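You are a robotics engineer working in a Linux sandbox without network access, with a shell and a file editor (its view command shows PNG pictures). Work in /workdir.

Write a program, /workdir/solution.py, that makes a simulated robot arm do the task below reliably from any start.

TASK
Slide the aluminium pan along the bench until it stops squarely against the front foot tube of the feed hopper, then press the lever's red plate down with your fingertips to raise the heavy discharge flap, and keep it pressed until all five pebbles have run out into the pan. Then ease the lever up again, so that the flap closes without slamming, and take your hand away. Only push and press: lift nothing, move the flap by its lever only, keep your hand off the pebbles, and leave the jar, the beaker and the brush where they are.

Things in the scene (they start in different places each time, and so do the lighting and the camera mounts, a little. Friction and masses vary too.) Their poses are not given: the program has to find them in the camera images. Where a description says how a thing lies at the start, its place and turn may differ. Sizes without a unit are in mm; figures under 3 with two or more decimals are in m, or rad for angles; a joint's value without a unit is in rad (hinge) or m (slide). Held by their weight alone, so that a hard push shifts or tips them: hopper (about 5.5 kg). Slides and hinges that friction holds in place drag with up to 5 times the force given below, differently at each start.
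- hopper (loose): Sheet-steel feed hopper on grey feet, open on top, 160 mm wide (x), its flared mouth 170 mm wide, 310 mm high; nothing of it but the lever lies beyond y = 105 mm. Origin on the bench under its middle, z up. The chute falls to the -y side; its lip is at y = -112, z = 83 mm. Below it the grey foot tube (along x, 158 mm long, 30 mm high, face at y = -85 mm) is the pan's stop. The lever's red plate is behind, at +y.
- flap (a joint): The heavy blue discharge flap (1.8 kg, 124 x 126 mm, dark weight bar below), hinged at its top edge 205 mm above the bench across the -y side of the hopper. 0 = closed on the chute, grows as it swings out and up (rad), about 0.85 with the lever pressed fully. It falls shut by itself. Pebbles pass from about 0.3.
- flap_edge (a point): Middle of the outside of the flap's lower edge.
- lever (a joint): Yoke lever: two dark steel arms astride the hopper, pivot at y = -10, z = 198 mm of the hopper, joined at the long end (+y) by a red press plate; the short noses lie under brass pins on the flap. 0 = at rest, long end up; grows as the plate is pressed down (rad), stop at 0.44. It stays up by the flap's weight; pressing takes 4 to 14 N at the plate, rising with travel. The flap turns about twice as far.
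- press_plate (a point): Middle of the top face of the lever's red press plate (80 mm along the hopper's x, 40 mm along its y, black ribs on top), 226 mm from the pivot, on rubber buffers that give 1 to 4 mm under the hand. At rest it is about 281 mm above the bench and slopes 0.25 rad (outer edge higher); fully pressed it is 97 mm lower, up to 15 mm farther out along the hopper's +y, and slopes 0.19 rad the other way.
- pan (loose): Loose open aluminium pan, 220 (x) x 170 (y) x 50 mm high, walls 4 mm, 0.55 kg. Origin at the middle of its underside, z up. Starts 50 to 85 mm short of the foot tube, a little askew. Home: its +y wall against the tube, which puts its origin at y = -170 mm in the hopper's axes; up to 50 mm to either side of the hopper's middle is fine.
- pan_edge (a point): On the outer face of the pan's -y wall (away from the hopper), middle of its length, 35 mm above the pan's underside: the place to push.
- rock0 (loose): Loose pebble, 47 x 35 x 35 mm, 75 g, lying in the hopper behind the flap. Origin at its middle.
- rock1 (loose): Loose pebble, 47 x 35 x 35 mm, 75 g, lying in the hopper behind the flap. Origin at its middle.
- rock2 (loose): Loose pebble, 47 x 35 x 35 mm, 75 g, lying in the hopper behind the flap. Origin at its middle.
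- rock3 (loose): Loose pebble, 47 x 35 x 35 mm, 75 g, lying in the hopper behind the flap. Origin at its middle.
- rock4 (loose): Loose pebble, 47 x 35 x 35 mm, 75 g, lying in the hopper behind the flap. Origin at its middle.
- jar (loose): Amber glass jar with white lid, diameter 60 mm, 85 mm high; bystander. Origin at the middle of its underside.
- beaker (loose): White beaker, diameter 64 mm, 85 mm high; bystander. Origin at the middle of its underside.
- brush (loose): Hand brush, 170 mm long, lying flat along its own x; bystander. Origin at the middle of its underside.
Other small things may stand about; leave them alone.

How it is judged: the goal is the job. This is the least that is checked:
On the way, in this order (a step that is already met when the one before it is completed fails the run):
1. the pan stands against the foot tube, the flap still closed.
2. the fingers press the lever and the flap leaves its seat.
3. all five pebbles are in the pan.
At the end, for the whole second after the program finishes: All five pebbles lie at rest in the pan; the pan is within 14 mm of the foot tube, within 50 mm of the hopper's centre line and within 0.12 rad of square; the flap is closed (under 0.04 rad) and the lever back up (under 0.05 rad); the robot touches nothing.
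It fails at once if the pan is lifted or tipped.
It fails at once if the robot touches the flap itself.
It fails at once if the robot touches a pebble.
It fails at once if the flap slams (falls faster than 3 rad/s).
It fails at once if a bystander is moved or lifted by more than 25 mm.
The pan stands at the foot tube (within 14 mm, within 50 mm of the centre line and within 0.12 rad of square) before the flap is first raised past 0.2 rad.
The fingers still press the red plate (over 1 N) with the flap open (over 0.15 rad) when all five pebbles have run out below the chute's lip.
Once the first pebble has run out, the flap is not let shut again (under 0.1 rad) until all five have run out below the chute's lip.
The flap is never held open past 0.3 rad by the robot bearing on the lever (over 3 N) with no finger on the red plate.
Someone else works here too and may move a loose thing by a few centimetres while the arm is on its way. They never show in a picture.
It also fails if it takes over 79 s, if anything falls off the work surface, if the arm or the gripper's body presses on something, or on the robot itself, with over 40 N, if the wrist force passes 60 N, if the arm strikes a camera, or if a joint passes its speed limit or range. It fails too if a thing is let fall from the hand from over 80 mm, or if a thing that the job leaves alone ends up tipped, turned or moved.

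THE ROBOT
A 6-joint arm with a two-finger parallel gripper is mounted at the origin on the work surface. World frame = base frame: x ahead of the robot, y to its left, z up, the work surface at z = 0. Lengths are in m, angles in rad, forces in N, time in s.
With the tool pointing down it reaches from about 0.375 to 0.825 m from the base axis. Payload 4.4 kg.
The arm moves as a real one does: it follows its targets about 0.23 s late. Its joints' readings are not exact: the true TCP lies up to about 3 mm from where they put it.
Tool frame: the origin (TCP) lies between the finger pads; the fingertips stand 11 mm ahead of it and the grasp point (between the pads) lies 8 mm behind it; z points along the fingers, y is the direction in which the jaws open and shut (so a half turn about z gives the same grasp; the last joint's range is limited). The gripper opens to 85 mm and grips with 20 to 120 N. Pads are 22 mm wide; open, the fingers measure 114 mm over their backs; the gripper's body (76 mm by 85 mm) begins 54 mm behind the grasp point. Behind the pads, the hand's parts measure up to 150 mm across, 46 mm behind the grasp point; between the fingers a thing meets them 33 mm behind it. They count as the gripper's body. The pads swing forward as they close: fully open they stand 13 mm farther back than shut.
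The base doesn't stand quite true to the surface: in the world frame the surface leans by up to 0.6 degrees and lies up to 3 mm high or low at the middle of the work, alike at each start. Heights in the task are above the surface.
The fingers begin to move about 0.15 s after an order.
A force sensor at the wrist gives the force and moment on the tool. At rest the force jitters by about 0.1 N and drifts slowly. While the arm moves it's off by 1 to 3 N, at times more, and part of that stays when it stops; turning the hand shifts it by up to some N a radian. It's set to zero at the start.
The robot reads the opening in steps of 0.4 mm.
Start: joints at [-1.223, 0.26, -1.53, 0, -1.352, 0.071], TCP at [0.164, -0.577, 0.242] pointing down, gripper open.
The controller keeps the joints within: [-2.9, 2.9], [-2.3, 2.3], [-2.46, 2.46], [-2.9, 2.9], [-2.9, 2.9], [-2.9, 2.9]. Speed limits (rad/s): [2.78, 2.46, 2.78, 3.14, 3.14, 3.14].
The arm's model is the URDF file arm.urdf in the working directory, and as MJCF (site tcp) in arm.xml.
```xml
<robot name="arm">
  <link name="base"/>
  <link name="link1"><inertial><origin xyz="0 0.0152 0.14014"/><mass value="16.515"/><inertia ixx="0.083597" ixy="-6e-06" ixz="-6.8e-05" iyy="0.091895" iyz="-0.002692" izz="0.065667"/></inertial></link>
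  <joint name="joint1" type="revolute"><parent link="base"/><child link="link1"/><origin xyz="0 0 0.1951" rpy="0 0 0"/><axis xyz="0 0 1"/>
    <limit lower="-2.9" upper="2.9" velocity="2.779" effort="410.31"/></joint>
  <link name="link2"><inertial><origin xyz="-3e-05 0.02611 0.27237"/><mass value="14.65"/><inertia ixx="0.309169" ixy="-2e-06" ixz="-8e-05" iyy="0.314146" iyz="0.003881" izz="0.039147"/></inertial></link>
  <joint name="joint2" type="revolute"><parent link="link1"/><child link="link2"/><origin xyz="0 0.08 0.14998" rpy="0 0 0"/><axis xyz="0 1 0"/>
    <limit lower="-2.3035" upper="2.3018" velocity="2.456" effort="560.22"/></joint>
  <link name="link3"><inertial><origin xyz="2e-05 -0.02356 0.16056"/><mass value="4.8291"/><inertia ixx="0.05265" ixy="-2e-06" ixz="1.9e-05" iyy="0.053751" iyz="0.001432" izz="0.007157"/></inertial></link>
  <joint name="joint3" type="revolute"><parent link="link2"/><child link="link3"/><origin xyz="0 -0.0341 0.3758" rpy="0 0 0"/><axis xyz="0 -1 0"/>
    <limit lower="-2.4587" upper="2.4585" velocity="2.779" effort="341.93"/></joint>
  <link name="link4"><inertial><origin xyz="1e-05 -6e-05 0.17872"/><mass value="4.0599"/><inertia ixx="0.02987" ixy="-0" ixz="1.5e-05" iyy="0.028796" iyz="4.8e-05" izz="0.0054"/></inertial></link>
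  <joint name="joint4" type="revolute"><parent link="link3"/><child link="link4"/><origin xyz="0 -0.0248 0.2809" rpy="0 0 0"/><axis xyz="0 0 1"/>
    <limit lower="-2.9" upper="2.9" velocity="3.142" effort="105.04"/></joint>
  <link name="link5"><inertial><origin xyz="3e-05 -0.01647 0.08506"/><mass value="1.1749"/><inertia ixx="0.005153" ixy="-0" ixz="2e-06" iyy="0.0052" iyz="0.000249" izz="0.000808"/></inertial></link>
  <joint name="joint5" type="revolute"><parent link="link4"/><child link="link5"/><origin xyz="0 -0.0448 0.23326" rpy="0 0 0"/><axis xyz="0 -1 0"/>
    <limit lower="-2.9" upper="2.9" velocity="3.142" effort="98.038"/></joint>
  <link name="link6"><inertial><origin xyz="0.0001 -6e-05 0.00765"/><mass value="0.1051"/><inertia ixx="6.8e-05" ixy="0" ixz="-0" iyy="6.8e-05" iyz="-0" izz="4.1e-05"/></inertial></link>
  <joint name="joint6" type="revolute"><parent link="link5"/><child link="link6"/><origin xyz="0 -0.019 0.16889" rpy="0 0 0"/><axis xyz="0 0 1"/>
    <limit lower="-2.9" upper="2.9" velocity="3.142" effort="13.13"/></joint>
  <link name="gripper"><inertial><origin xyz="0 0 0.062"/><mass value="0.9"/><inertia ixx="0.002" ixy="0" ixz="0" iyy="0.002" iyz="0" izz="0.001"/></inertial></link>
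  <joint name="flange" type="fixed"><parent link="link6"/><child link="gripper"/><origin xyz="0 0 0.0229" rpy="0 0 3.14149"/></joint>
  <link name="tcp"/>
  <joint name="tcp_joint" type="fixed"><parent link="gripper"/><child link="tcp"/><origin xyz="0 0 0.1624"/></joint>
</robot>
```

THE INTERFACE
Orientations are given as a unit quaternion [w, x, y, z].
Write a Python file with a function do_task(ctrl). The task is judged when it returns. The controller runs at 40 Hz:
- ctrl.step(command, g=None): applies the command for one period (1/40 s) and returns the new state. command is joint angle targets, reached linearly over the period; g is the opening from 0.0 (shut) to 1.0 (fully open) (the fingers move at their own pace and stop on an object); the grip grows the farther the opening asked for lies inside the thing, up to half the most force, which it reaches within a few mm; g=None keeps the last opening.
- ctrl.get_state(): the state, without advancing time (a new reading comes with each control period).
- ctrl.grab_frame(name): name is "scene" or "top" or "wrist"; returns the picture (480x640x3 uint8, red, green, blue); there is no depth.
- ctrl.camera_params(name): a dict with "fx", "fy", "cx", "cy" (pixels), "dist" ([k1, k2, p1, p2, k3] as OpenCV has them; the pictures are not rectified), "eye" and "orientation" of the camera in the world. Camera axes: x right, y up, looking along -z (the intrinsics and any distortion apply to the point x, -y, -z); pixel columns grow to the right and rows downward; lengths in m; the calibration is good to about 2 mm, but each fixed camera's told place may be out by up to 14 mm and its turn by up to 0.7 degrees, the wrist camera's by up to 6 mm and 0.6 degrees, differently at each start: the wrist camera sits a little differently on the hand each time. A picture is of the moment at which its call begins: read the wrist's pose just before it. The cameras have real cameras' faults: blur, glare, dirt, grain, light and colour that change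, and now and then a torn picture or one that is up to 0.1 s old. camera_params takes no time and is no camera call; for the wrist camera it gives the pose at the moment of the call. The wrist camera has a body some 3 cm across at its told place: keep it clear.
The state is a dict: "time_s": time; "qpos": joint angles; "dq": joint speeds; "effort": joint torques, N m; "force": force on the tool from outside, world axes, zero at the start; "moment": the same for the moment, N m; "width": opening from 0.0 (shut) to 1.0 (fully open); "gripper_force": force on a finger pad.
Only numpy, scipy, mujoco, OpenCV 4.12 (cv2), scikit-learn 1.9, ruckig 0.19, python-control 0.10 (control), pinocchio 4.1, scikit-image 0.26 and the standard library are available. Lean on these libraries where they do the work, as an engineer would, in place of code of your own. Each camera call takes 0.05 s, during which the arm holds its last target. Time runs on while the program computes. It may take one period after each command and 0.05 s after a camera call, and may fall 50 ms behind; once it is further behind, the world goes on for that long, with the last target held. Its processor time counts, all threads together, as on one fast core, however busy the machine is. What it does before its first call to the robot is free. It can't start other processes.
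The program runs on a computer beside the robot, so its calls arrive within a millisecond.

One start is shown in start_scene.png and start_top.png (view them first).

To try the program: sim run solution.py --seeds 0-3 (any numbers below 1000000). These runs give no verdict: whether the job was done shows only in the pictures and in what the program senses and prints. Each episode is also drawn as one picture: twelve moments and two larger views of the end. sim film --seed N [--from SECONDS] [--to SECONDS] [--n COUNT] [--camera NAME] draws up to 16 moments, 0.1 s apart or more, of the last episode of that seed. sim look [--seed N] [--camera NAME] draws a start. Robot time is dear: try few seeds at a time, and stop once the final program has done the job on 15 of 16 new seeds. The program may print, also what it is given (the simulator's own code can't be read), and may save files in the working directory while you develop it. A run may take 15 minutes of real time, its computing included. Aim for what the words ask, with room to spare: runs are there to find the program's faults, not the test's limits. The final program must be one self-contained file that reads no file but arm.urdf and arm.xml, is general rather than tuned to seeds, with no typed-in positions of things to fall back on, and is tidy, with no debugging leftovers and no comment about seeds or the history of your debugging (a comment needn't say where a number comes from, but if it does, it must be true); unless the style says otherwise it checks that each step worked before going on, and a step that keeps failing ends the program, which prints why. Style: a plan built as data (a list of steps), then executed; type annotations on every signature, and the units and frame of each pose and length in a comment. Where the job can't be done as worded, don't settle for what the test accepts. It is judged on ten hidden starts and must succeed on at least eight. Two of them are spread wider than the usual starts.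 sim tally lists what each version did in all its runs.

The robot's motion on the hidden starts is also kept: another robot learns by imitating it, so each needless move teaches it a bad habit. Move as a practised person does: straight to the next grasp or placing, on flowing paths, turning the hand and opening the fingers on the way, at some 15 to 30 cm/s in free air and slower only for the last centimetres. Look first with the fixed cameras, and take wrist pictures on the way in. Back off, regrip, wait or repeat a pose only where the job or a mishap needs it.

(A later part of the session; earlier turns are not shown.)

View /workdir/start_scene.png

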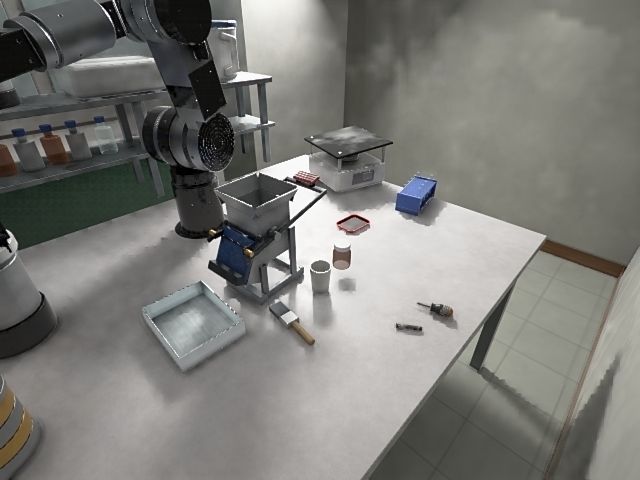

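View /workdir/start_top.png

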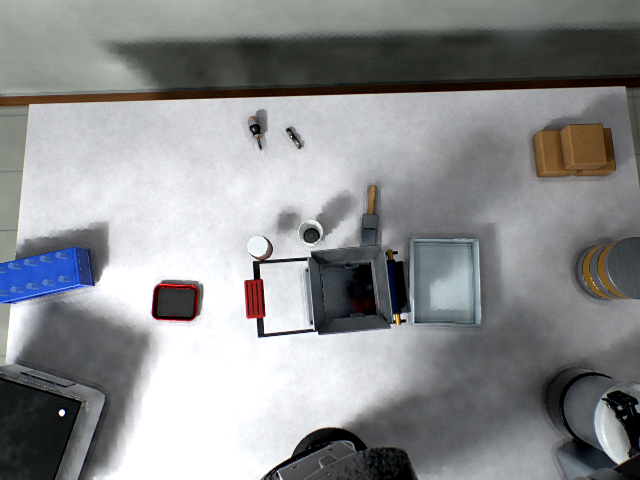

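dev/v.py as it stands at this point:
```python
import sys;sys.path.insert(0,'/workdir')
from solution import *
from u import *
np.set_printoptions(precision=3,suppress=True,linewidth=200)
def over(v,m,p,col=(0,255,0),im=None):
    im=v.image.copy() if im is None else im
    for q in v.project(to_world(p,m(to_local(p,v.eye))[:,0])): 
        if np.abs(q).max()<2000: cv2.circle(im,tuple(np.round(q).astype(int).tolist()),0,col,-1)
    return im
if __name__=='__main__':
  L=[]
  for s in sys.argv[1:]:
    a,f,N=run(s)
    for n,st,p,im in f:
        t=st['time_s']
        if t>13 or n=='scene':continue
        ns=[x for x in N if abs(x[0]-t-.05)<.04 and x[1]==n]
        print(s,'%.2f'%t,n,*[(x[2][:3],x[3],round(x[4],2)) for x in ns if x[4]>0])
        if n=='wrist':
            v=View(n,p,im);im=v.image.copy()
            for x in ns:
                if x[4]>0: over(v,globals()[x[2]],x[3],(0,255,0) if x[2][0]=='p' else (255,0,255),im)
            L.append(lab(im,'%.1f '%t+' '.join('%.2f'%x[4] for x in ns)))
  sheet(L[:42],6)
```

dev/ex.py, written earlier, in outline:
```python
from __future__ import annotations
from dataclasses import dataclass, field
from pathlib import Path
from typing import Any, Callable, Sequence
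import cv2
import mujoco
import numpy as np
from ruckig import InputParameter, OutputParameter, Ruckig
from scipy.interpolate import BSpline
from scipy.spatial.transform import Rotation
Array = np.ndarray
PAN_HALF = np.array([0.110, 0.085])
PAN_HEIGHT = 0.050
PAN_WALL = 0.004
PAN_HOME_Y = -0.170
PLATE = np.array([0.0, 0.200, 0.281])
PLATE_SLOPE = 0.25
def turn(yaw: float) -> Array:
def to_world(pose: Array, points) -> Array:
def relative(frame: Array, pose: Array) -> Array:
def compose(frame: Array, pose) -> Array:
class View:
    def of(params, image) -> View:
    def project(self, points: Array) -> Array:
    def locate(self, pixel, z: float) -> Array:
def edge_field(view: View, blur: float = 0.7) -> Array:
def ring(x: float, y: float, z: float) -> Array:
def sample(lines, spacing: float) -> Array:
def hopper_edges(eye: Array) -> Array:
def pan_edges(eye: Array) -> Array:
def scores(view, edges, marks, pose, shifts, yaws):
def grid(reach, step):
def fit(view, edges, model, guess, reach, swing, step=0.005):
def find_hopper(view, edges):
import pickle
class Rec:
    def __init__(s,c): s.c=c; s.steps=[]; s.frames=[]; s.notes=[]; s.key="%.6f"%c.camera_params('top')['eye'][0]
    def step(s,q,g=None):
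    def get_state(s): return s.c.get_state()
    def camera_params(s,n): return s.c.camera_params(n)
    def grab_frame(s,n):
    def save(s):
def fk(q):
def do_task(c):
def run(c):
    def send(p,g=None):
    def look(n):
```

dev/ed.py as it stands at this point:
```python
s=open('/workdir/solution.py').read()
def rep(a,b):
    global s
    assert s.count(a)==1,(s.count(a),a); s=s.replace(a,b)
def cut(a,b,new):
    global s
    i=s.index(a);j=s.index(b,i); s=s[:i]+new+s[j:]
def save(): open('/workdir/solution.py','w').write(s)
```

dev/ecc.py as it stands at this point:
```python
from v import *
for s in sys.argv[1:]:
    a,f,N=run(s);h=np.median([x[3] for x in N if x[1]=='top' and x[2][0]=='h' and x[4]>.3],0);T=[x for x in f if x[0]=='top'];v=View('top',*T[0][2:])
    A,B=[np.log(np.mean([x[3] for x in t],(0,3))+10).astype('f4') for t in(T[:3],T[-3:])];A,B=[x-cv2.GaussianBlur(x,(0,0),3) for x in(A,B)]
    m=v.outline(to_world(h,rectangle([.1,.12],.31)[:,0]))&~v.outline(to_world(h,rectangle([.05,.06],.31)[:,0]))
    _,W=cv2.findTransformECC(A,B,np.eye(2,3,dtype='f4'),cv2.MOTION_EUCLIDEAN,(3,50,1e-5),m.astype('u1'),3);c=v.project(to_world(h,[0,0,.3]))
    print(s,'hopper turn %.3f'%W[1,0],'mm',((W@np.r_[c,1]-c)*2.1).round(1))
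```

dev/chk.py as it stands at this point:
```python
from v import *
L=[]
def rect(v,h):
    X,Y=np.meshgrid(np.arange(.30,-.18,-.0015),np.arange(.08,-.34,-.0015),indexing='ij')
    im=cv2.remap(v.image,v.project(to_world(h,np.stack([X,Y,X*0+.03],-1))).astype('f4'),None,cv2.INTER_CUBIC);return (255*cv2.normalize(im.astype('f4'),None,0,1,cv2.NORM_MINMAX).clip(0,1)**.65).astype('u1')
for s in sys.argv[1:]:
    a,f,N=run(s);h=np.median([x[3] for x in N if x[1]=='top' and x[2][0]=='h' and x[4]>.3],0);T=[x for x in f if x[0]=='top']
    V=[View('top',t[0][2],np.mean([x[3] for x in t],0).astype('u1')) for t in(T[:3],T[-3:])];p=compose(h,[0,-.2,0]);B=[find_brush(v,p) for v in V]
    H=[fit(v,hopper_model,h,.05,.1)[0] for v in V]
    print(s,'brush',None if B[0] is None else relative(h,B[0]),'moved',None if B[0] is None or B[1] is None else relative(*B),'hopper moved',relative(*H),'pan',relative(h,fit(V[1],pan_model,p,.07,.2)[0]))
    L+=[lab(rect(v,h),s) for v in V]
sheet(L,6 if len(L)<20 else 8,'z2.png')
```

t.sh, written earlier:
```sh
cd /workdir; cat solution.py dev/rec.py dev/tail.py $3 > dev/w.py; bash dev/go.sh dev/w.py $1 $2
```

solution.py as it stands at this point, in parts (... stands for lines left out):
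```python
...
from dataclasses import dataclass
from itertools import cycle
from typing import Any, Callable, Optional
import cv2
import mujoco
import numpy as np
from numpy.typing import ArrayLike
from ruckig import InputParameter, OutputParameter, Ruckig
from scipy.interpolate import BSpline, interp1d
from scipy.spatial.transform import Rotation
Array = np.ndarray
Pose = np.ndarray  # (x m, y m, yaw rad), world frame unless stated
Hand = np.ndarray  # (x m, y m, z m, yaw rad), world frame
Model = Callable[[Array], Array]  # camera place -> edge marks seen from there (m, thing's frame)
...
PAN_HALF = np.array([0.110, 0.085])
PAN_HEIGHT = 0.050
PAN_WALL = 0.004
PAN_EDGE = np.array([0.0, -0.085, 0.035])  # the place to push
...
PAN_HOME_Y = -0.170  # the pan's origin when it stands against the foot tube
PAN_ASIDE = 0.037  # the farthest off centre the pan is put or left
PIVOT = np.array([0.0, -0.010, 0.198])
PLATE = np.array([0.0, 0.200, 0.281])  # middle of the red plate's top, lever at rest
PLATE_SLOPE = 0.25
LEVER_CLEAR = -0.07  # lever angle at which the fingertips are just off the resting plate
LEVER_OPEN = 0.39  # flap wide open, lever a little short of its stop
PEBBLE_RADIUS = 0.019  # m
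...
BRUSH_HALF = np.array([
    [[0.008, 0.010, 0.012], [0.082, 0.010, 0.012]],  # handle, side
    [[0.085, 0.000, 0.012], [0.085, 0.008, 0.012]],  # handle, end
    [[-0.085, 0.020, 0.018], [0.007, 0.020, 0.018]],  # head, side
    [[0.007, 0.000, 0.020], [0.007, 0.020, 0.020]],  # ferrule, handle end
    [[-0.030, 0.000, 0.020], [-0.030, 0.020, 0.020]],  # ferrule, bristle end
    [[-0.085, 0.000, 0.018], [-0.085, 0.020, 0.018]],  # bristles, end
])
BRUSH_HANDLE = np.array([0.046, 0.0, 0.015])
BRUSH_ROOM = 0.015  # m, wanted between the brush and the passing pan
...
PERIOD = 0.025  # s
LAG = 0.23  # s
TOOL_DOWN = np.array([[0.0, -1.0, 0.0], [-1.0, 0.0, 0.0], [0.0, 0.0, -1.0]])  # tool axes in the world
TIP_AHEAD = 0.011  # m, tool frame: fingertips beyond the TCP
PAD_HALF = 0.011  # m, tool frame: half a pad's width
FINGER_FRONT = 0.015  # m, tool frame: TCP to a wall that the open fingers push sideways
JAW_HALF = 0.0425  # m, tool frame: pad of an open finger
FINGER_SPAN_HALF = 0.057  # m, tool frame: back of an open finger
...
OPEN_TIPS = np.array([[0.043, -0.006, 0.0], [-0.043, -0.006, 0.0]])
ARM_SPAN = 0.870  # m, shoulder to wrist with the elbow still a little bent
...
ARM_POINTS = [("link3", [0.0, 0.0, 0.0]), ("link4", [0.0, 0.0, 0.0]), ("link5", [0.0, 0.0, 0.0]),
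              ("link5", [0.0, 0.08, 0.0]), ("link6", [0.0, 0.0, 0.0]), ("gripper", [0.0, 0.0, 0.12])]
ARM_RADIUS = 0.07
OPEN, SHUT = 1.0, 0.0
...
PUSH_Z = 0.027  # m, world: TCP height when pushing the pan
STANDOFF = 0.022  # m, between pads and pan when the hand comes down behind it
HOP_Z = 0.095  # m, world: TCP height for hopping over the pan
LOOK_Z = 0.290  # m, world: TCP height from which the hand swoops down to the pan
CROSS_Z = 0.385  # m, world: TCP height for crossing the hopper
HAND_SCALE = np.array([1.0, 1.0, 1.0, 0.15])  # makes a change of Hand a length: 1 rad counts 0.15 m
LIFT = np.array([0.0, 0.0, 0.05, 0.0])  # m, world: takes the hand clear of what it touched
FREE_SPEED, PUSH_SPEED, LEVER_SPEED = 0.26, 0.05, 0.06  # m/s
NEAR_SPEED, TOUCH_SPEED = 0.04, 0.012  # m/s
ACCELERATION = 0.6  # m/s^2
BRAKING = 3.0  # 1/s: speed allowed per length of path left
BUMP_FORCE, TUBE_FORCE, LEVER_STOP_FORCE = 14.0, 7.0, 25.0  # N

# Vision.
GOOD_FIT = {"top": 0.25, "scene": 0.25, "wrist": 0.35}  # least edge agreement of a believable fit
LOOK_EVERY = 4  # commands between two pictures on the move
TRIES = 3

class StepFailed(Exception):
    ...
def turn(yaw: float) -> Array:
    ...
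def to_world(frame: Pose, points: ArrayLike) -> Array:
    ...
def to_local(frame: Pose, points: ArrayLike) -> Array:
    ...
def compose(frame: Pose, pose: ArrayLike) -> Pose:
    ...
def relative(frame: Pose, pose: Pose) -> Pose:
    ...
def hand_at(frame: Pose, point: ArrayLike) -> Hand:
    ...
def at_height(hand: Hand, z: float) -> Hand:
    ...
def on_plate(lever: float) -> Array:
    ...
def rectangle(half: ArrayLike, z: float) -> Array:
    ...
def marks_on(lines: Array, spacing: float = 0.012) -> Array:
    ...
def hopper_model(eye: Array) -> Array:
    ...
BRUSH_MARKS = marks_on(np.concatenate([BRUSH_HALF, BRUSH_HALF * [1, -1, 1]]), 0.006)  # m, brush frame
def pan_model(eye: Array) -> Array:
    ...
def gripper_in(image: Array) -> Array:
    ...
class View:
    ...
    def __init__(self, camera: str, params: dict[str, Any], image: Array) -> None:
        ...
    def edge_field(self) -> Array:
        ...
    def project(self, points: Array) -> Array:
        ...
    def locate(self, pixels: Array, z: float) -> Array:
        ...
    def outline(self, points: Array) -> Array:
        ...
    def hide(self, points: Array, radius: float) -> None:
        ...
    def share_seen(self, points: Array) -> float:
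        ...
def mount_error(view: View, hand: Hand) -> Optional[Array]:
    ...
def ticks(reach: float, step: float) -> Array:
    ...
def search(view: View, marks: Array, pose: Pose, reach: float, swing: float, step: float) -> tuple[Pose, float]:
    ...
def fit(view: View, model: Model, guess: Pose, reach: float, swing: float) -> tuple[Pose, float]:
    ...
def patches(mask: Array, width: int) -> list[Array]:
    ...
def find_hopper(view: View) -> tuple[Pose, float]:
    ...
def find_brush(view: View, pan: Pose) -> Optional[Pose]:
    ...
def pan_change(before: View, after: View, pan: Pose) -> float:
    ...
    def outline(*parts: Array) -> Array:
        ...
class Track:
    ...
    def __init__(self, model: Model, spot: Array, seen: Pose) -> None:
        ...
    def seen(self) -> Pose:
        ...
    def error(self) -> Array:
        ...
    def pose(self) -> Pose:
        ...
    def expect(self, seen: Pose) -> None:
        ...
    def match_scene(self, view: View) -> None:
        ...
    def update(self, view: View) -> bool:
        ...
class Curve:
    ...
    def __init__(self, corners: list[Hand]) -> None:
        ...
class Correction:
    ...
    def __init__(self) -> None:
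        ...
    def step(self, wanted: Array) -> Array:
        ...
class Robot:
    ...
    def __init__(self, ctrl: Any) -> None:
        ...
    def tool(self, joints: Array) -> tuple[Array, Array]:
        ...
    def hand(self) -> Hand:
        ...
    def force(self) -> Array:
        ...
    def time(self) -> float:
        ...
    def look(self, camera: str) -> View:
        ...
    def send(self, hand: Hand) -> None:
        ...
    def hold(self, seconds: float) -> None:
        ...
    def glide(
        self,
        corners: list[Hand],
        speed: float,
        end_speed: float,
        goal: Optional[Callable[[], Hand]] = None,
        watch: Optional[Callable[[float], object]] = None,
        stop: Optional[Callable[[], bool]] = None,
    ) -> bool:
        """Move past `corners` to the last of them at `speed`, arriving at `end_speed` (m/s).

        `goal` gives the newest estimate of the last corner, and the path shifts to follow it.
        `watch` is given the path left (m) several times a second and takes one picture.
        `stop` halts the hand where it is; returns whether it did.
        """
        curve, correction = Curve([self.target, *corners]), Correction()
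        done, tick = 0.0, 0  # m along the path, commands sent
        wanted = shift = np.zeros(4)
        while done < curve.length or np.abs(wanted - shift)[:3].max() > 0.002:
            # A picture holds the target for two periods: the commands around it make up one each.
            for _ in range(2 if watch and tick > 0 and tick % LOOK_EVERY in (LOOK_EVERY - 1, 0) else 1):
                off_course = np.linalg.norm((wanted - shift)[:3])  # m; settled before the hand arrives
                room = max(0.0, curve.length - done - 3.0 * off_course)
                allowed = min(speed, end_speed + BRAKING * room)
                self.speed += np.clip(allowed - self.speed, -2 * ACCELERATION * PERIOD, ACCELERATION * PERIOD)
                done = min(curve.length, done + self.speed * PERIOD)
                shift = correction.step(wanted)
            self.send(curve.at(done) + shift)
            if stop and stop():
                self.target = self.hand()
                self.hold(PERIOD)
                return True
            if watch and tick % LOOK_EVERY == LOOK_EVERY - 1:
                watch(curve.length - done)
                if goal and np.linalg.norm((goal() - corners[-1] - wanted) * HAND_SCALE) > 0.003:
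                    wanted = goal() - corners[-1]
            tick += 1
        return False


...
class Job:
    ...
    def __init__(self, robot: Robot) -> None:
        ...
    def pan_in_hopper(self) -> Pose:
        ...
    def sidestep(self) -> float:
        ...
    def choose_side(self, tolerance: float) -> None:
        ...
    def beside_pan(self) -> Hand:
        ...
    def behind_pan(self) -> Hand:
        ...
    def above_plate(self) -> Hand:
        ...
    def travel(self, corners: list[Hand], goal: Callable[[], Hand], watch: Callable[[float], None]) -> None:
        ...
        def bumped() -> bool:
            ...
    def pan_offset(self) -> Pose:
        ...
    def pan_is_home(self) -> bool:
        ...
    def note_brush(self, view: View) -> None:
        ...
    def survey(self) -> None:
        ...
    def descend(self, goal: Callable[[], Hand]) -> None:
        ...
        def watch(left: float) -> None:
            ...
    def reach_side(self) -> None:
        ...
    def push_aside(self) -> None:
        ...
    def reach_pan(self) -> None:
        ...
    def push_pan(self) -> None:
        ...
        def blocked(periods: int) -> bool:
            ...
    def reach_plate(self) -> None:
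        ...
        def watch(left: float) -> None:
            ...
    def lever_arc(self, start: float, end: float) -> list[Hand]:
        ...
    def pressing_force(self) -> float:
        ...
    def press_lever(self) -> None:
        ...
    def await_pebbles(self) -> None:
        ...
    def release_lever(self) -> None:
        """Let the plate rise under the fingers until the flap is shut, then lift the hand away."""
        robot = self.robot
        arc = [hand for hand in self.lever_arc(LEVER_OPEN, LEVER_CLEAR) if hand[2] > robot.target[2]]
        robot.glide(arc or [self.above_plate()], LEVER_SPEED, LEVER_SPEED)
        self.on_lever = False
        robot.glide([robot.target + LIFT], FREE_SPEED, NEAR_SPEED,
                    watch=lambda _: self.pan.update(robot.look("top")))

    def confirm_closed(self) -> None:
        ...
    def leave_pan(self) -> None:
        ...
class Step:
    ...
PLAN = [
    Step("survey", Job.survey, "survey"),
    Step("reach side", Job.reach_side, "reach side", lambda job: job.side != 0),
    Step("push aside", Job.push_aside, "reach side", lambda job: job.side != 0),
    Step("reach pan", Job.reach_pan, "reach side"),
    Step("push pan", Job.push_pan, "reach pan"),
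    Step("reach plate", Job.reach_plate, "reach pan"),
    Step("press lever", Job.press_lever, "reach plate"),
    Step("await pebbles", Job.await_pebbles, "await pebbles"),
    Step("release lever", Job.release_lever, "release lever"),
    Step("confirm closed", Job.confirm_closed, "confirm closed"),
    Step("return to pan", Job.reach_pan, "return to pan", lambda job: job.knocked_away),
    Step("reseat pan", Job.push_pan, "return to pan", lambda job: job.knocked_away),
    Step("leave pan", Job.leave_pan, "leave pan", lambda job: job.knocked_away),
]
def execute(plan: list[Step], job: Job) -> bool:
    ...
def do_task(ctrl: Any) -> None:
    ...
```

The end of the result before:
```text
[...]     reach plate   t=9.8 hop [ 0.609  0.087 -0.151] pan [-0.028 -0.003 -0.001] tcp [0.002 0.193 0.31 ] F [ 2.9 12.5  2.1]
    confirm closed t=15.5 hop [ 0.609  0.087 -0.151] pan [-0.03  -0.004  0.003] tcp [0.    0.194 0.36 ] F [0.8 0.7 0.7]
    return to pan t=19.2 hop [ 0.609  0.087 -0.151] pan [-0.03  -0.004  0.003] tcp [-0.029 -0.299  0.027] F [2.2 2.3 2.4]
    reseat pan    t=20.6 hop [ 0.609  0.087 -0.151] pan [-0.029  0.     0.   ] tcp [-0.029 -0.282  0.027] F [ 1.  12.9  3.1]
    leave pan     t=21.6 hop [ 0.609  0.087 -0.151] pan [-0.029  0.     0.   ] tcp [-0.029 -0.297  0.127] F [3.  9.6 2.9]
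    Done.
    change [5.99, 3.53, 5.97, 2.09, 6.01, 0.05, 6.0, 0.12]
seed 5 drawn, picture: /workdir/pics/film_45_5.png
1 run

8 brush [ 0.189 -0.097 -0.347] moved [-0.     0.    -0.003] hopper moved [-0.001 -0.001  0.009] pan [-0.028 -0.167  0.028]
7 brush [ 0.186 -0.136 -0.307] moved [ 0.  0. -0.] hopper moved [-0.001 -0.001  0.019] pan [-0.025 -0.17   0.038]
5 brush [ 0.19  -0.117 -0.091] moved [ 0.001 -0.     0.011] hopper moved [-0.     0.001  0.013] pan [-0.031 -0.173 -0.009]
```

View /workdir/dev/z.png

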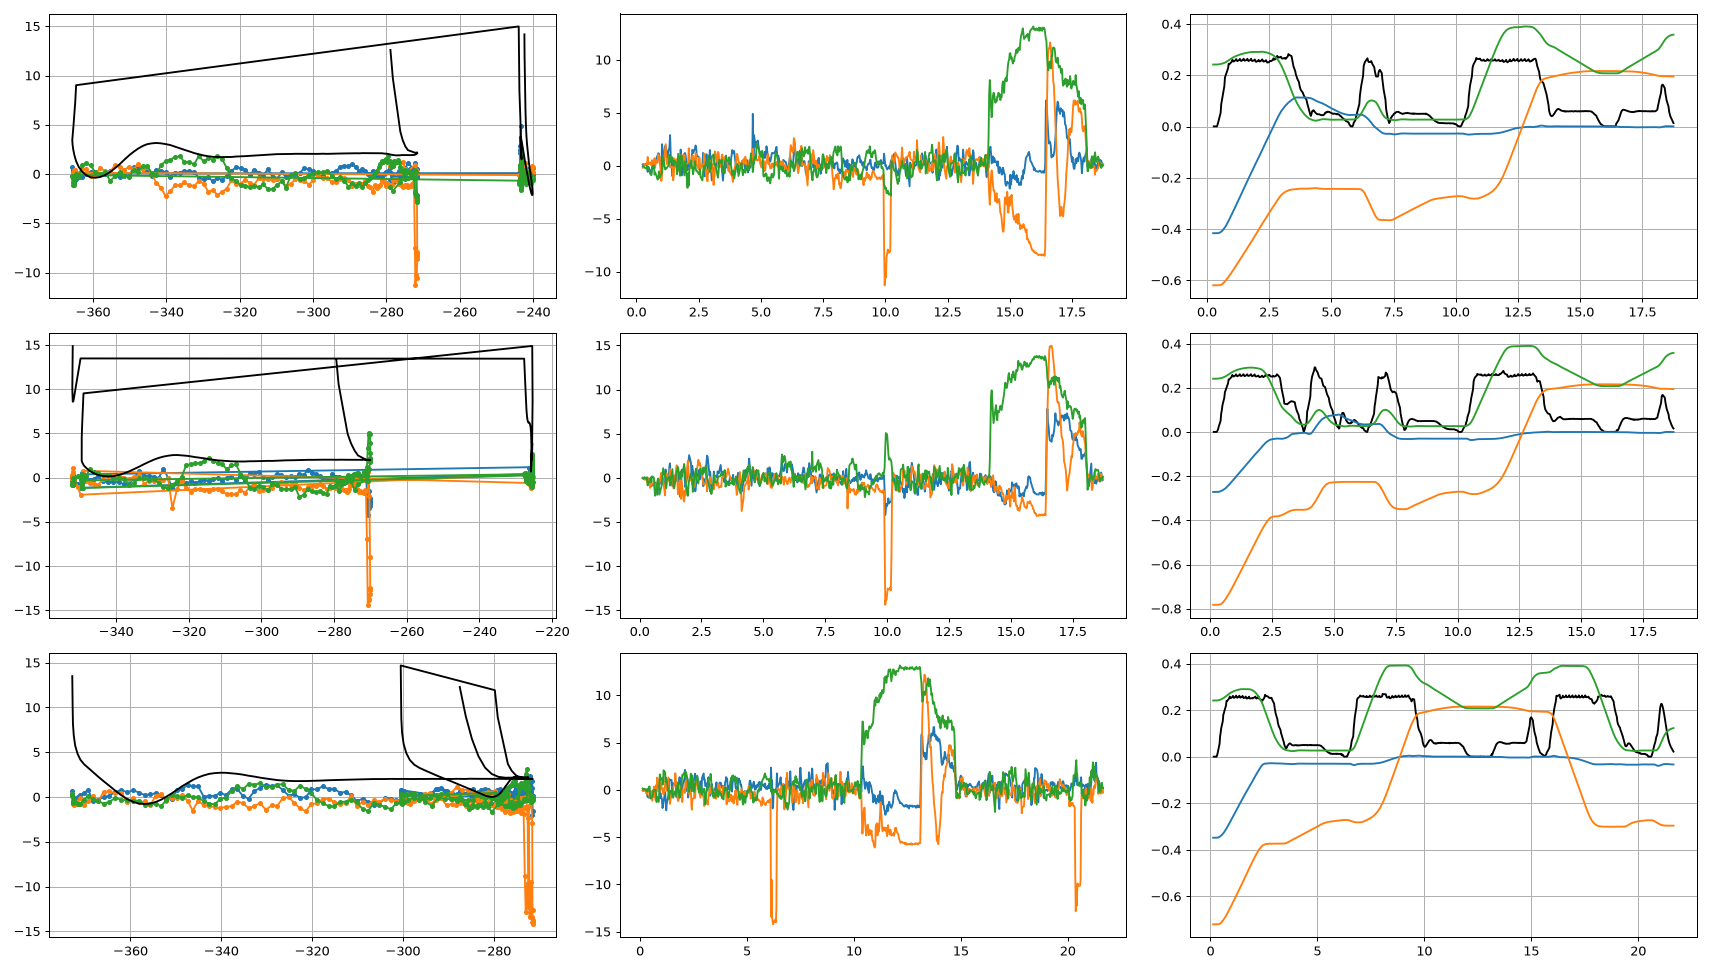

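```bash
cd /workdir/dev; cat > pl2.py <<'E'
from v import *
from ex import fk
import matplotlib;matplotlib.use('Agg');import matplotlib.pyplot as plt
S=sys.argv[1:];fig,ax=plt.subplots(len(S),3,figsize=(19,4*len(S)),squeeze=False)
for s,A in zip(S,ax):
    a,f,N=run(s);h=np.median([x[3] for x in N if x[1]=='wrist' and x[2][0]=='h' and x[4]>.3],0)
    t=np.array([x[2]['time_s'] for x in a]);Q=np.array([x[2]['qpos'] for x in a]);C=np.array([x[0] for x in a]);P=to_local(h,[fk(q)[0] for q in Q]);F=np.array([x[2]['force'] for x in a])@turn(h[2])
    m=(P[:,1]>.15)&(P[:,2]<.31);arc=np.array([on_plate(x) for x in np.linspace(.45,-.1,50)])
    A[0].plot(t[m],P[m,0]*1e3,t[m],1e3*(P[m,1]-np.interp(P[m,2],arc[:,2],arc[:,1])));A[1].plot(t[m],F[m])
    for k in range(6):A[2].plot(t[m],1e3*(Q[m,k]-np.interp(t[m]-.22,t,C[:,k])),label=k+1)
    A[2].legend();[x.grid() for x in A]
plt.tight_layout();plt.savefig('z.png',dpi=80)
E
python3 pl2.py 8 7
```

View /workdir/dev/z.png

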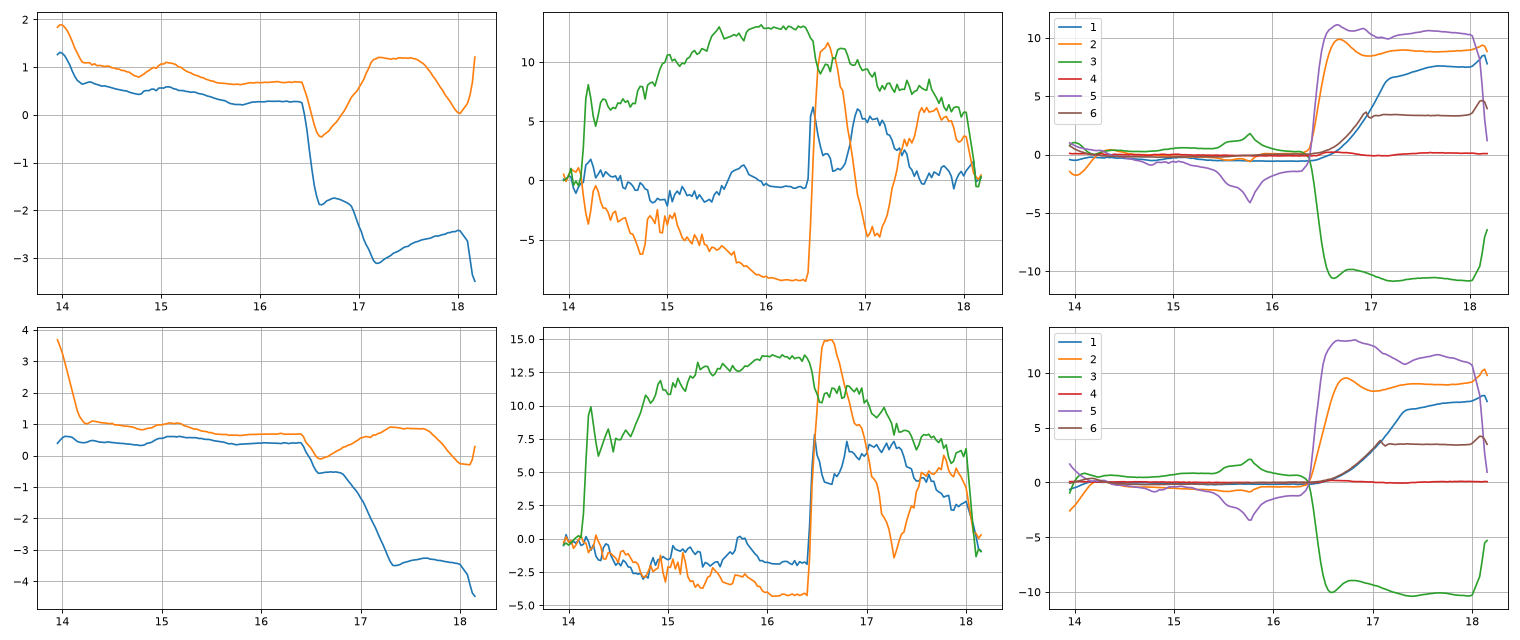

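```bash
cd /workdir/dev; python3 - <<'E'
from ed import *
rep('''        stop: Optional[Callable[[], bool]] = None,
''','''        stop: Optional[Callable[[], bool]] = None,
        hold_axis: Optional[Array] = None,
''')
rep('''returns whether it did.
''','''returns whether it did.
        `hold_axis` (unit vector, world) lies square to the path; drift along it is steered out.
''')
rep('''        wanted = shift = np.zeros(4)
''','''        wanted = shift = trim = np.zeros(4)  # changes of Hand
''')
rep('''            self.send(curve.at(done) + shift)
''','''            if hold_axis is not None:
                drift = (self.hand() - corners[-1])[:3] @ hold_axis  # m
                trim = trim - STEERING * PERIOD * drift * np.append(hold_axis, 0.0)
            self.send(curve.at(done) + shift + trim)
''')
rep('BUMP_FORCE, TUBE','STEERING = 4.0  # 1/s: correcting speed per length of drift\nBUMP_FORCE, TUBE')
rep('''        robot.glide(arc or [self.above_plate()], LEVER_SPEED, LEVER_SPEED)''','''        # Joints that reverse fall behind, and the fingers would drag the hopper sideways.
        sideways = turn(self.hopper.pose[2])[:, 0]
        robot.glide(arc or [self.above_plate()], LEVER_SPEED, LEVER_SPEED, hold_axis=sideways)''')
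save()
E
bash t.sh 3,1 | grep -v -e drawn -e release -e press -e await; python3 ecc.py 3 1; python3 chk.py 3 1; sed -n '/^class Job/,$p' ../solution.py; awk 'length>120' ../solution.py
```

```text
seed 3: ran (19.12 s, 0.19 s of it while the program computed)
  peaks (forces smoothed over 0.04 s; joint_speed as a share of its limit): {'wrist_N': 16.89, 'joint_speed': 0.21}
  printed:
    survey        t=0.2 hop [0.463 0.074 0.05 ] pan [-0.02  -0.076 -0.074] tcp [-0.332 -0.635  0.242] F [0. 0. 0.]
    reach side    t=3.7 hop [0.459 0.086 0.046] pan [-0.018 -0.076 -0.066] tcp [ 0.074 -0.245  0.027] F [2.4 2.2 2.3]
    push aside    t=4.9 hop [0.459 0.086 0.046] pan [-0.031 -0.076 -0.066] tcp [ 0.046 -0.246  0.032] F [2.  1.2 2.2]
    reach pan     t=6.2 hop [0.459 0.086 0.046] pan [-0.031 -0.076 -0.066] tcp [-0.036 -0.372  0.027] F [1.9 1.4 1.9]
    push pan      t=9.0 hop [0.459 0.086 0.046] pan [-0.036  0.     0.   ] tcp [-0.036 -0.282  0.027] F [ 1.7 15.   2.1]
    reach plate   t=12.5 hop [0.463 0.084 0.042] pan [-0.038 -0.003  0.03 ] tcp [-0.001  0.196  0.31 ] F [2.1 9.3 2.6]
    confirm closed t=17.7 hop [0.463 0.082 0.042] pan [-0.041 -0.01  -0.003] tcp [0.003 0.196 0.36 ] F [0.4 0.7 0.8]
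    Done.
    change [8.91, 0.48, 7.93, 0.0]
seed 1: ran (16.83 s, 0.18 s of it while the program computed)
  peaks (forces smoothed over 0.04 s; joint_speed as a share of its limit): {'wrist_N': 1.72, 'joint_speed': 0.28}
  printed:
    survey        t=0.1 hop [0.583 0.116 0.283] pan [-0.009 -0.07  -0.019] tcp [-0.596 -0.548  0.242] F [0. 0. 0.]
    reach side    t=4.4 hop [0.609 0.105 0.283] pan [-0.014 -0.069 -0.032] tcp [ 0.076 -0.239  0.027] F [2.6 2.1 3.2]
    push aside    t=5.7 hop [0.609 0.105 0.283] pan [-0.034 -0.069 -0.032] tcp [ 0.042 -0.239  0.032] F [1.7 0.8 2.2]
    reach pan     t=7.2 hop [0.609 0.105 0.283] pan [-0.019 -0.072 -0.037] tcp [-0.024 -0.366  0.027] F [2.  2.1 2.1]
    'reach pan' failed: the pan is not lined up with its way to the tube. Going back to 'reach side'.
    reach side    t=8.6 hop [0.609 0.105 0.283] pan [-0.019 -0.072 -0.037] tcp [ 0.071 -0.242  0.027] F [1.5 2.3 3.2]
    push aside    t=9.8 hop [0.609 0.105 0.283] pan [-0.034 -0.072 -0.037] tcp [ 0.042 -0.242  0.032] F [1.  1.  1.1]
    reach pan     t=11.3 hop [0.609 0.105 0.287] pan [-0.019 -0.072 -0.052] tcp [-0.026 -0.367  0.027] F [2.6 1.6 2.9]
    'reach pan' failed: the pan is not lined up with its way to the tube. Going back to 'reach side'.
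    reach side    t=12.7 hop [0.609 0.105 0.283] pan [-0.018 -0.072 -0.047] tcp [ 0.072 -0.242  0.027] F [2.2 2.9 2.5]
    push aside    t=13.9 hop [0.609 0.105 0.283] pan [-0.033 -0.072 -0.047] tcp [ 0.043 -0.242  0.032] F [1.5 1.3 1.2]
    reach pan     t=15.4 hop [0.609 0.105 0.287] pan [-0.019 -0.072 -0.052] tcp [-0.026 -0.367  0.027] F [1.5 2.4 2.7]
    Gave up at 'reach pan': the pan is not lined up with its way to the tube.
    change []
2 run

3 hopper turn -0.000 mm [ 0.1 -0.1]
1 hopper turn 0.000 mm [-0.2  0. ]
3 brush [ 0.187 -0.098 -0.229] moved [0.001 0.    0.   ] hopper moved [-0.002  0.001 -0.018] pan [-0.042 -0.18  -0.004]
1 brush [ 0.18  -0.101 -0.288] moved [ 0.     0.    -0.004] hopper moved [0. 0. 0.] pan [-0.017 -0.24  -0.004]
class Job:
    """What is known about the scene, and the steps that act on it."""

    hopper: Track
    pan: Track
    brush: list[Pose]  # its sightings by the top camera; none if it is not near the pan
    empty_pan: View  # the scene camera's picture from before the lever is pressed
    seated_y: float  # m, hopper frame: the pan's offset before the lever is pressed
    free_force: Array  # N, world: the sensor's reading just above the plate

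    def __init__(self, robot: Robot) -> None:
        self.robot = robot
        self.side = 0.0  # +1 or -1: the pan is to be pushed aside from that side (hopper x) first
        self.on_lever = False
        self.knocked_away = False  # the pebbles have driven the pan off the tube

    def pan_in_hopper(self) -> Pose:
        """The pan's pose in the hopper frame; it cannot be past the foot tube."""
        return np.minimum(relative(self.hopper.pose, self.pan.pose), [np.inf, PAN_HOME_Y, np.inf])

    def sidestep(self) -> float:
        """How far (m, hopper x) the pan must move to miss the brush and end up under the chute."""
        x, y, skew = relative(self.hopper.seen, self.pan.seen)
        # m, hopper frame: x of the middles of its rear and front walls; it squares up about the rear one.
        rear, front = x + PAN_HALF[1] * np.sin(skew), x - PAN_HALF[1] * np.sin(skew)
        shift = 0.0 if abs(rear) < PAN_ASIDE + 0.003 else -rear / 2
        if not self.brush:
            return shift
        outlines = [to_world(pose, BRUSH_MARKS[:, 0]) for pose in self.brush[-3:]]
        brush = to_local(self.hopper.seen, np.median(outlines, axis=0))  # m, hopper frame
        passed = brush[(brush[:, 1] > y - PAN_HALF[1]) & (brush[:, 1] < PAN_HOME_Y + PAN_HALF[1] + 0.008), 0]
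        if not len(passed):
            return shift
        side = np.sign(passed.mean())
        room = (side * passed).min() - BRUSH_ROOM - PAN_HALF[0] - max(side * rear, side * front)
        return side * min(side * shift, max(room, -PAN_ASIDE - side * rear))

    def choose_side(self, tolerance: float) -> None:
        """Decide whether, and from where, to push the pan aside: not for less than `tolerance` (m)."""
        shift = self.sidestep()
        self.side = -np.sign(shift) if abs(shift) > tolerance else 0.0

    def beside_pan(self) -> Hand:
        """Where the push aside begins: fingers astride a side wall, the outer pad STANDOFF from it."""
        x, y, skew = self.pan_in_hopper()
        wall = PAN_HALF[0] / np.cos(skew) + PAD_HALF * abs(np.tan(skew))  # m from its middle
        y = min(y, PAN_HOME_Y - 0.045)  # keeps the hand clear of the flap
        return hand_at(self.hopper.pose, [x + self.side * (wall + STANDOFF - JAW_HALF), y, PUSH_Z])

    def behind_pan(self) -> Hand:
        """Where the push home begins: square to the hopper, the nearer finger STANDOFF from the pan."""
        pan = self.pan_in_hopper()
        x, y, _ = to_world(pan, PAN_EDGE)  # m, hopper frame
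        y -= FINGER_SPAN_HALF * abs(np.tan(pan[2])) + FINGER_FRONT + STANDOFF
        return hand_at(self.hopper.pose, [x, y, PUSH_Z])

    def above_plate(self) -> Hand:
        """Where the press begins."""
        return hand_at(self.hopper.pose, on_plate(LEVER_CLEAR))

    def travel(self, corners: list[Hand], goal: Callable[[], Hand], watch: Callable[[float], None]) -> None:
        """Move through free air past `corners` to `goal`; back off upward from any bump."""
        robot, start = self.robot, self.robot.time()

        def bumped() -> bool:
            return robot.time() > start + 2 * LAG and np.linalg.norm(robot.force()) > BUMP_FORCE

        if robot.glide([*corners, goal()], FREE_SPEED, NEAR_SPEED, goal, watch, bumped):
            robot.glide([robot.target + LIFT], FREE_SPEED, NEAR_SPEED)
            raise StepFailed("the hand met something on its way")

    def pan_offset(self) -> Pose:
        """The pan's pose less its home pose (m, m, rad, hopper frame), both by the top camera."""
        return relative(self.hopper.seen, self.pan.seen) - [0.0, PAN_HOME_Y, 0.0]

    def pan_is_home(self) -> bool:
        """Whether the pan was last seen squarely against the foot tube."""
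        x, y, skew = self.pan_offset()
        return bool(y > -0.013 and abs(x) < 0.046 and abs(skew) < 0.09)

    def note_brush(self, view: View) -> None:
        """Look for the brush in a top view."""
        if (pose := find_brush(view, self.pan.seen)) is not None:
            self.brush.append(pose)

    def survey(self) -> None:
        """Find the hopper, the pan before it and the brush in the top camera's picture."""
        view = self.robot.look("top")
        hopper, agreement = find_hopper(view)
        if agreement < GOOD_FIT["top"]:
            raise StepFailed("the hopper is not to be seen")
        pan, agreement = fit(view, pan_model, compose(hopper, [0.0, PAN_HOME_Y - 0.07, 0.0]), 0.09, 0.5)
        if agreement < GOOD_FIT["top"]:
            raise StepFailed("the pan is not to be seen")
        self.hopper, self.pan = Track(hopper_model, PLATE, hopper), Track(pan_model, PAN_EDGE, pan)
        self.pan.match_scene(self.robot.look("scene"))
        self.brush = []
        self.note_brush(view)
        self.choose_side(0.006)

    def descend(self, goal: Callable[[], Hand]) -> None:
        """Swoop down to `goal` at the pan with open fingers, keeping an eye on things."""
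        above = cycle(["wrist", "wrist", "scene"])
        low = cycle(["scene", "scene", "top"])
        others = cycle([self.hopper.update, self.note_brush])

        def watch(left: float) -> None:
            view = self.robot.look("top" if left > 0.42 else next(above if self.robot.hand()[2] > 0.15 else low))
            self.pan.update(view)
            if view.camera == "top":
                next(others)(view)
            self.hopper.errors[0] = self.pan.error

        start, end = self.robot.target, goal()
        if start[2] < PAN_HEIGHT:  # hopping over the pan from the last push
            corners = [at_height(start, HOP_Z), at_height(end, HOP_Z)]
        elif to_local(self.hopper.pose, start[:3])[1] > -0.2:  # coming back over the hopper
            corners = [at_height(start, CROSS_Z), hand_at(self.hopper.pose, [0.0, -0.1, CROSS_Z]),
                       at_height(end, CROSS_Z), at_height(end, HOP_Z)]
        else:
            corners = [at_height(start + 0.25 * (end - start), LOOK_Z),
                       at_height(end, LOOK_Z), at_height(end, HOP_Z)]
        self.robot.opening = OPEN
        self.travel(corners, goal, watch)

    def reach_side(self) -> None:
        """Bring the fingers down astride the pan's side wall."""
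        self.descend(self.beside_pan)

    def push_aside(self) -> None:
        """Push the side wall with the flat of one pad until the pan's way is clear."""
        robot = self.robot
        inward = -self.side * turn(self.hopper.pose[2])[:, 0]  # world
        shift = -self.side * self.sidestep()  # m, along `inward`
        if shift <= 0.0:
            return
        free = robot.force()
        end = self.beside_pan() + (STANDOFF + shift) * np.append(inward, 0.0)
        stuck = robot.glide([end], PUSH_SPEED, TOUCH_SPEED, stop=lambda: (free - robot.force()) @ inward > BUMP_FORCE)
        robot.glide([robot.target - 0.008 * np.append(inward, 0.0) + LIFT / 10], PUSH_SPEED, PUSH_SPEED)
        if stuck:
            raise StepFailed("the pan does not slide aside")
        self.pan.expect(self.pan.seen + shift * inward)

    def reach_pan(self) -> None:
        """Bring the fingers down behind the pan and check that its way is clear."""
        self.descend(self.behind_pan)
        self.choose_side(0.012)
        if self.side and not self.knocked_away:
            raise StepFailed("the pan is not lined up with its way to the tube")

    def push_pan(self) -> None:
        """Push with both fingers, which squares the pan, until the foot tube is felt."""
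        robot, hopper = self.robot, self.hopper.pose
        y_home = PAN_HOME_Y - PAN_HALF[1] - FINGER_FRONT  # m, hopper frame: TCP with the pan at the tube
        x_home = to_local(hopper, robot.target[:3])[0]  # m, hopper frame
        forward, readings = turn(hopper[2])[:, 1], []

        def blocked(periods: int) -> bool:
            readings.append(-robot.force() @ forward)
            return min(readings[-periods:]) - np.median(readings[:20]) > TUBE_FORCE

        slide = [hand_at(hopper, [x_home, y_home - 0.007, PUSH_Z])]
        creep = [hand_at(hopper, [x_home, y_home + 0.030, PUSH_Z])]
        # While sliding the force has to last, for the first touch of the pan gives a short spike.
        felt = (robot.glide(slide, PUSH_SPEED, TOUCH_SPEED, stop=lambda: blocked(3))
                or robot.glide(creep, TOUCH_SPEED, TOUCH_SPEED, stop=lambda: blocked(1)))
        short = y_home - to_local(hopper, robot.target[:3])[1]  # m
        robot.glide([robot.target - 0.008 * np.append(forward, 0.0)], PUSH_SPEED, PUSH_SPEED)
        if not felt:
            raise StepFailed("the foot tube was not felt")
        if short > 0.025:
            raise StepFailed(f"the pan stuck {1e3 * short:.0f} mm short of the foot tube")
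        self.pan.expect(compose(self.hopper.seen, [x_home, PAN_HOME_Y, 0.0]))

    def reach_plate(self) -> None:
        """Arc over the hopper to the plate, shutting the fingers and checking the pan on the way."""
        cameras = cycle(["top", "wrist"])

        def watch(left: float) -> None:
            if left < 0.14:
                self.robot.opening = SHUT
            view = self.robot.look("top" if left > 0.21 else "wrist" if left > 0.07 else next(cameras))
            self.hopper.update(view)
            if view.camera == "top" and left <= 0.07:  # the arm no longer hides the pan
                self.pan.update(view)

        hopper = self.hopper.pose
        x, y, _ = to_local(hopper, self.robot.target[:3])
        route = [[0.0, on_plate(LEVER_CLEAR)[1] - 0.01, CROSS_Z]]  # m, hopper frame
        if y < 0.0:  # coming from the pan
            route = [[x, y - 0.012, 0.06], [x, -0.23, CROSS_Z], [0.0, 0.0, CROSS_Z], *route]
        seen = len(self.hopper.errors) + len(self.hopper.sightings)
        self.travel([hand_at(hopper, point) for point in route], self.above_plate, watch)
        if len(self.hopper.errors) + len(self.hopper.sightings) < seen + 2:
            raise StepFailed("lost sight of the hopper")
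        if not self.pan_is_home():
            x, y, skew = self.pan_offset()
            raise StepFailed(f"the pan is {-1e3 * y:.0f} mm from the tube, "
                             f"{1e3 * x:.0f} mm off centre and {skew:.2f} rad askew")

    def lever_arc(self, start: float, end: float) -> list[Hand]:
        """Hand poses that follow the plate from lever angle `start` to `end` (rad)."""
        return [hand_at(self.hopper.pose, on_plate(angle)) for angle in np.linspace(start, end, 10)[1:]]

    def pressing_force(self) -> float:
        """How hard the fingers press down (N)."""
        return float(self.robot.force()[2] - self.free_force[2])

    def press_lever(self) -> None:
        """Take the plate down along its arc until the flap is wide open."""
        robot = self.robot
        self.free_force = robot.force()
        self.empty_pan = robot.look("scene")
        self.seated_y = self.pan_offset()[1]
        self.on_lever = True
        robot.glide(self.lever_arc(LEVER_CLEAR, LEVER_OPEN), LEVER_SPEED, 2 * TOUCH_SPEED,
                    stop=lambda: self.pressing_force() > LEVER_STOP_FORCE)
        stuck = robot.target[2] > on_plate(LEVER_OPEN / 2)[2]
        if stuck or self.pressing_force() < 3.0:
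            self.release_lever()
            raise StepFailed("the lever did not give way" if stuck else "the fingers missed the plate")

    def await_pebbles(self) -> None:
        """Keep the flap wide open until pebbles lie in the pan and nothing moves there any more."""
        robot = self.robot
        view = robot.look("scene")
        pan, _ = fit(view, pan_model, self.pan.pose, 0.07, 0.1)
        deadline, quiet = robot.time() + 3.0, 0
        while quiet < 2:
            robot.hold(0.2)
            previous, view = view, robot.look("scene")
            arrived = pan_change(self.empty_pan, view, pan) > 2.0
            quiet = quiet + 1 if arrived and pan_change(previous, view, pan) < 0.5 else 0
            if self.pressing_force() < 2.0:
                raise StepFailed("the fingers lost the plate")
            if quiet == 0 and robot.time() > deadline:
                raise StepFailed("the pebbles have not come to rest" if arrived else "no pebbles show in the pan")

    def release_lever(self) -> None:
        """Let the plate rise under the fingers until the flap is shut, then lift the hand away."""
        robot = self.robot
        arc = [hand for hand in self.lever_arc(LEVER_OPEN, LEVER_CLEAR) if hand[2] > robot.target[2]]
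        # Joints that reverse fall behind, and the fingers would drag the hopper sideways.
        sideways = turn(self.hopper.pose[2])[:, 0]
        robot.glide(arc or [self.above_plate()], LEVER_SPEED, LEVER_SPEED, hold_axis=sideways)
        self.on_lever = False
        robot.glide([robot.target + LIFT], FREE_SPEED, NEAR_SPEED,
                    watch=lambda _: self.pan.update(robot.look("top")))

    def confirm_closed(self) -> None:
        """Check that the lever stands at rest again, clear of the hand, and where the pan is."""
        self.robot.hold(LAG)
        self.pan.update(self.robot.look("top"))
        if not self.hopper.update(self.robot.look("wrist")) or self.pressing_force() > 4.0:
            raise StepFailed("the lever is not back up and free")
        self.knocked_away = bool(self.pan_offset()[1] < self.seated_y - 0.009)

    def leave_pan(self) -> None:
        """Lift the hand away from behind the pan."""
        back = self.robot.target - 0.015 * np.append(turn(self.hopper.pose[2])[:, 1], 0.0)
        self.robot.glide([back, back + 2 * LIFT], FREE_SPEED, NEAR_SPEED)
        self.robot.hold(LAG)


@dataclass(frozen=True)
class Step:
    """One entry of the plan."""

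    name: str
    run: Callable[[Job], None]
    retry_from: str  # the step to go back to if this one fails
    needed: Optional[Callable[[Job], bool]] = None  # if given, the step is skipped when it says no


PLAN = [
    Step("survey", Job.survey, "survey"),
    Step("reach side", Job.reach_side, "reach side", lambda job: job.side != 0),
    Step("push aside", Job.push_aside, "reach side", lambda job: job.side != 0),
    Step("reach pan", Job.reach_pan, "reach side"),
    Step("push pan", Job.push_pan, "reach pan"),
    Step("reach plate", Job.reach_plate, "reach pan"),
    Step("press lever", Job.press_lever, "reach plate"),
    Step("await pebbles", Job.await_pebbles, "await pebbles"),
    Step("release lever", Job.release_lever, "release lever"),
    Step("confirm closed", Job.confirm_closed, "confirm closed"),
    Step("return to pan", Job.reach_pan, "return to pan", lambda job: job.knocked_away),
    Step("reseat pan", Job.push_pan, "return to pan", lambda job: job.knocked_away),
    Step("leave pan", Job.leave_pan, "leave pan", lambda job: job.knocked_away),
]


def execute(plan: list[Step], job: Job) -> bool:
    """Run the steps in order, going back after a failure; says whether all were done."""
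    names = [step.name for step in plan]
    failures = dict.fromkeys(names, 0)
    index = 0
    while index < len(plan):
        step = plan[index]
        try:
            if step.needed is None or step.needed(job):
                step.run(job)
            index += 1
        except StepFailed as reason:
            failures[step.name] += 1
            if failures[step.name] >= TRIES:
                print(f"Gave up at '{step.name}': {reason}.")
                return False
            print(f"'{step.name}' failed: {reason}. Going back to '{step.retry_from}'.")
            index = names.index(step.retry_from)
    return True


def do_task(ctrl: Any) -> None:
    """Entry point."""
    job = Job(Robot(ctrl))
    if execute(PLAN, job):
        print("Done.")
    elif job.on_lever:
        job.release_lever()
```

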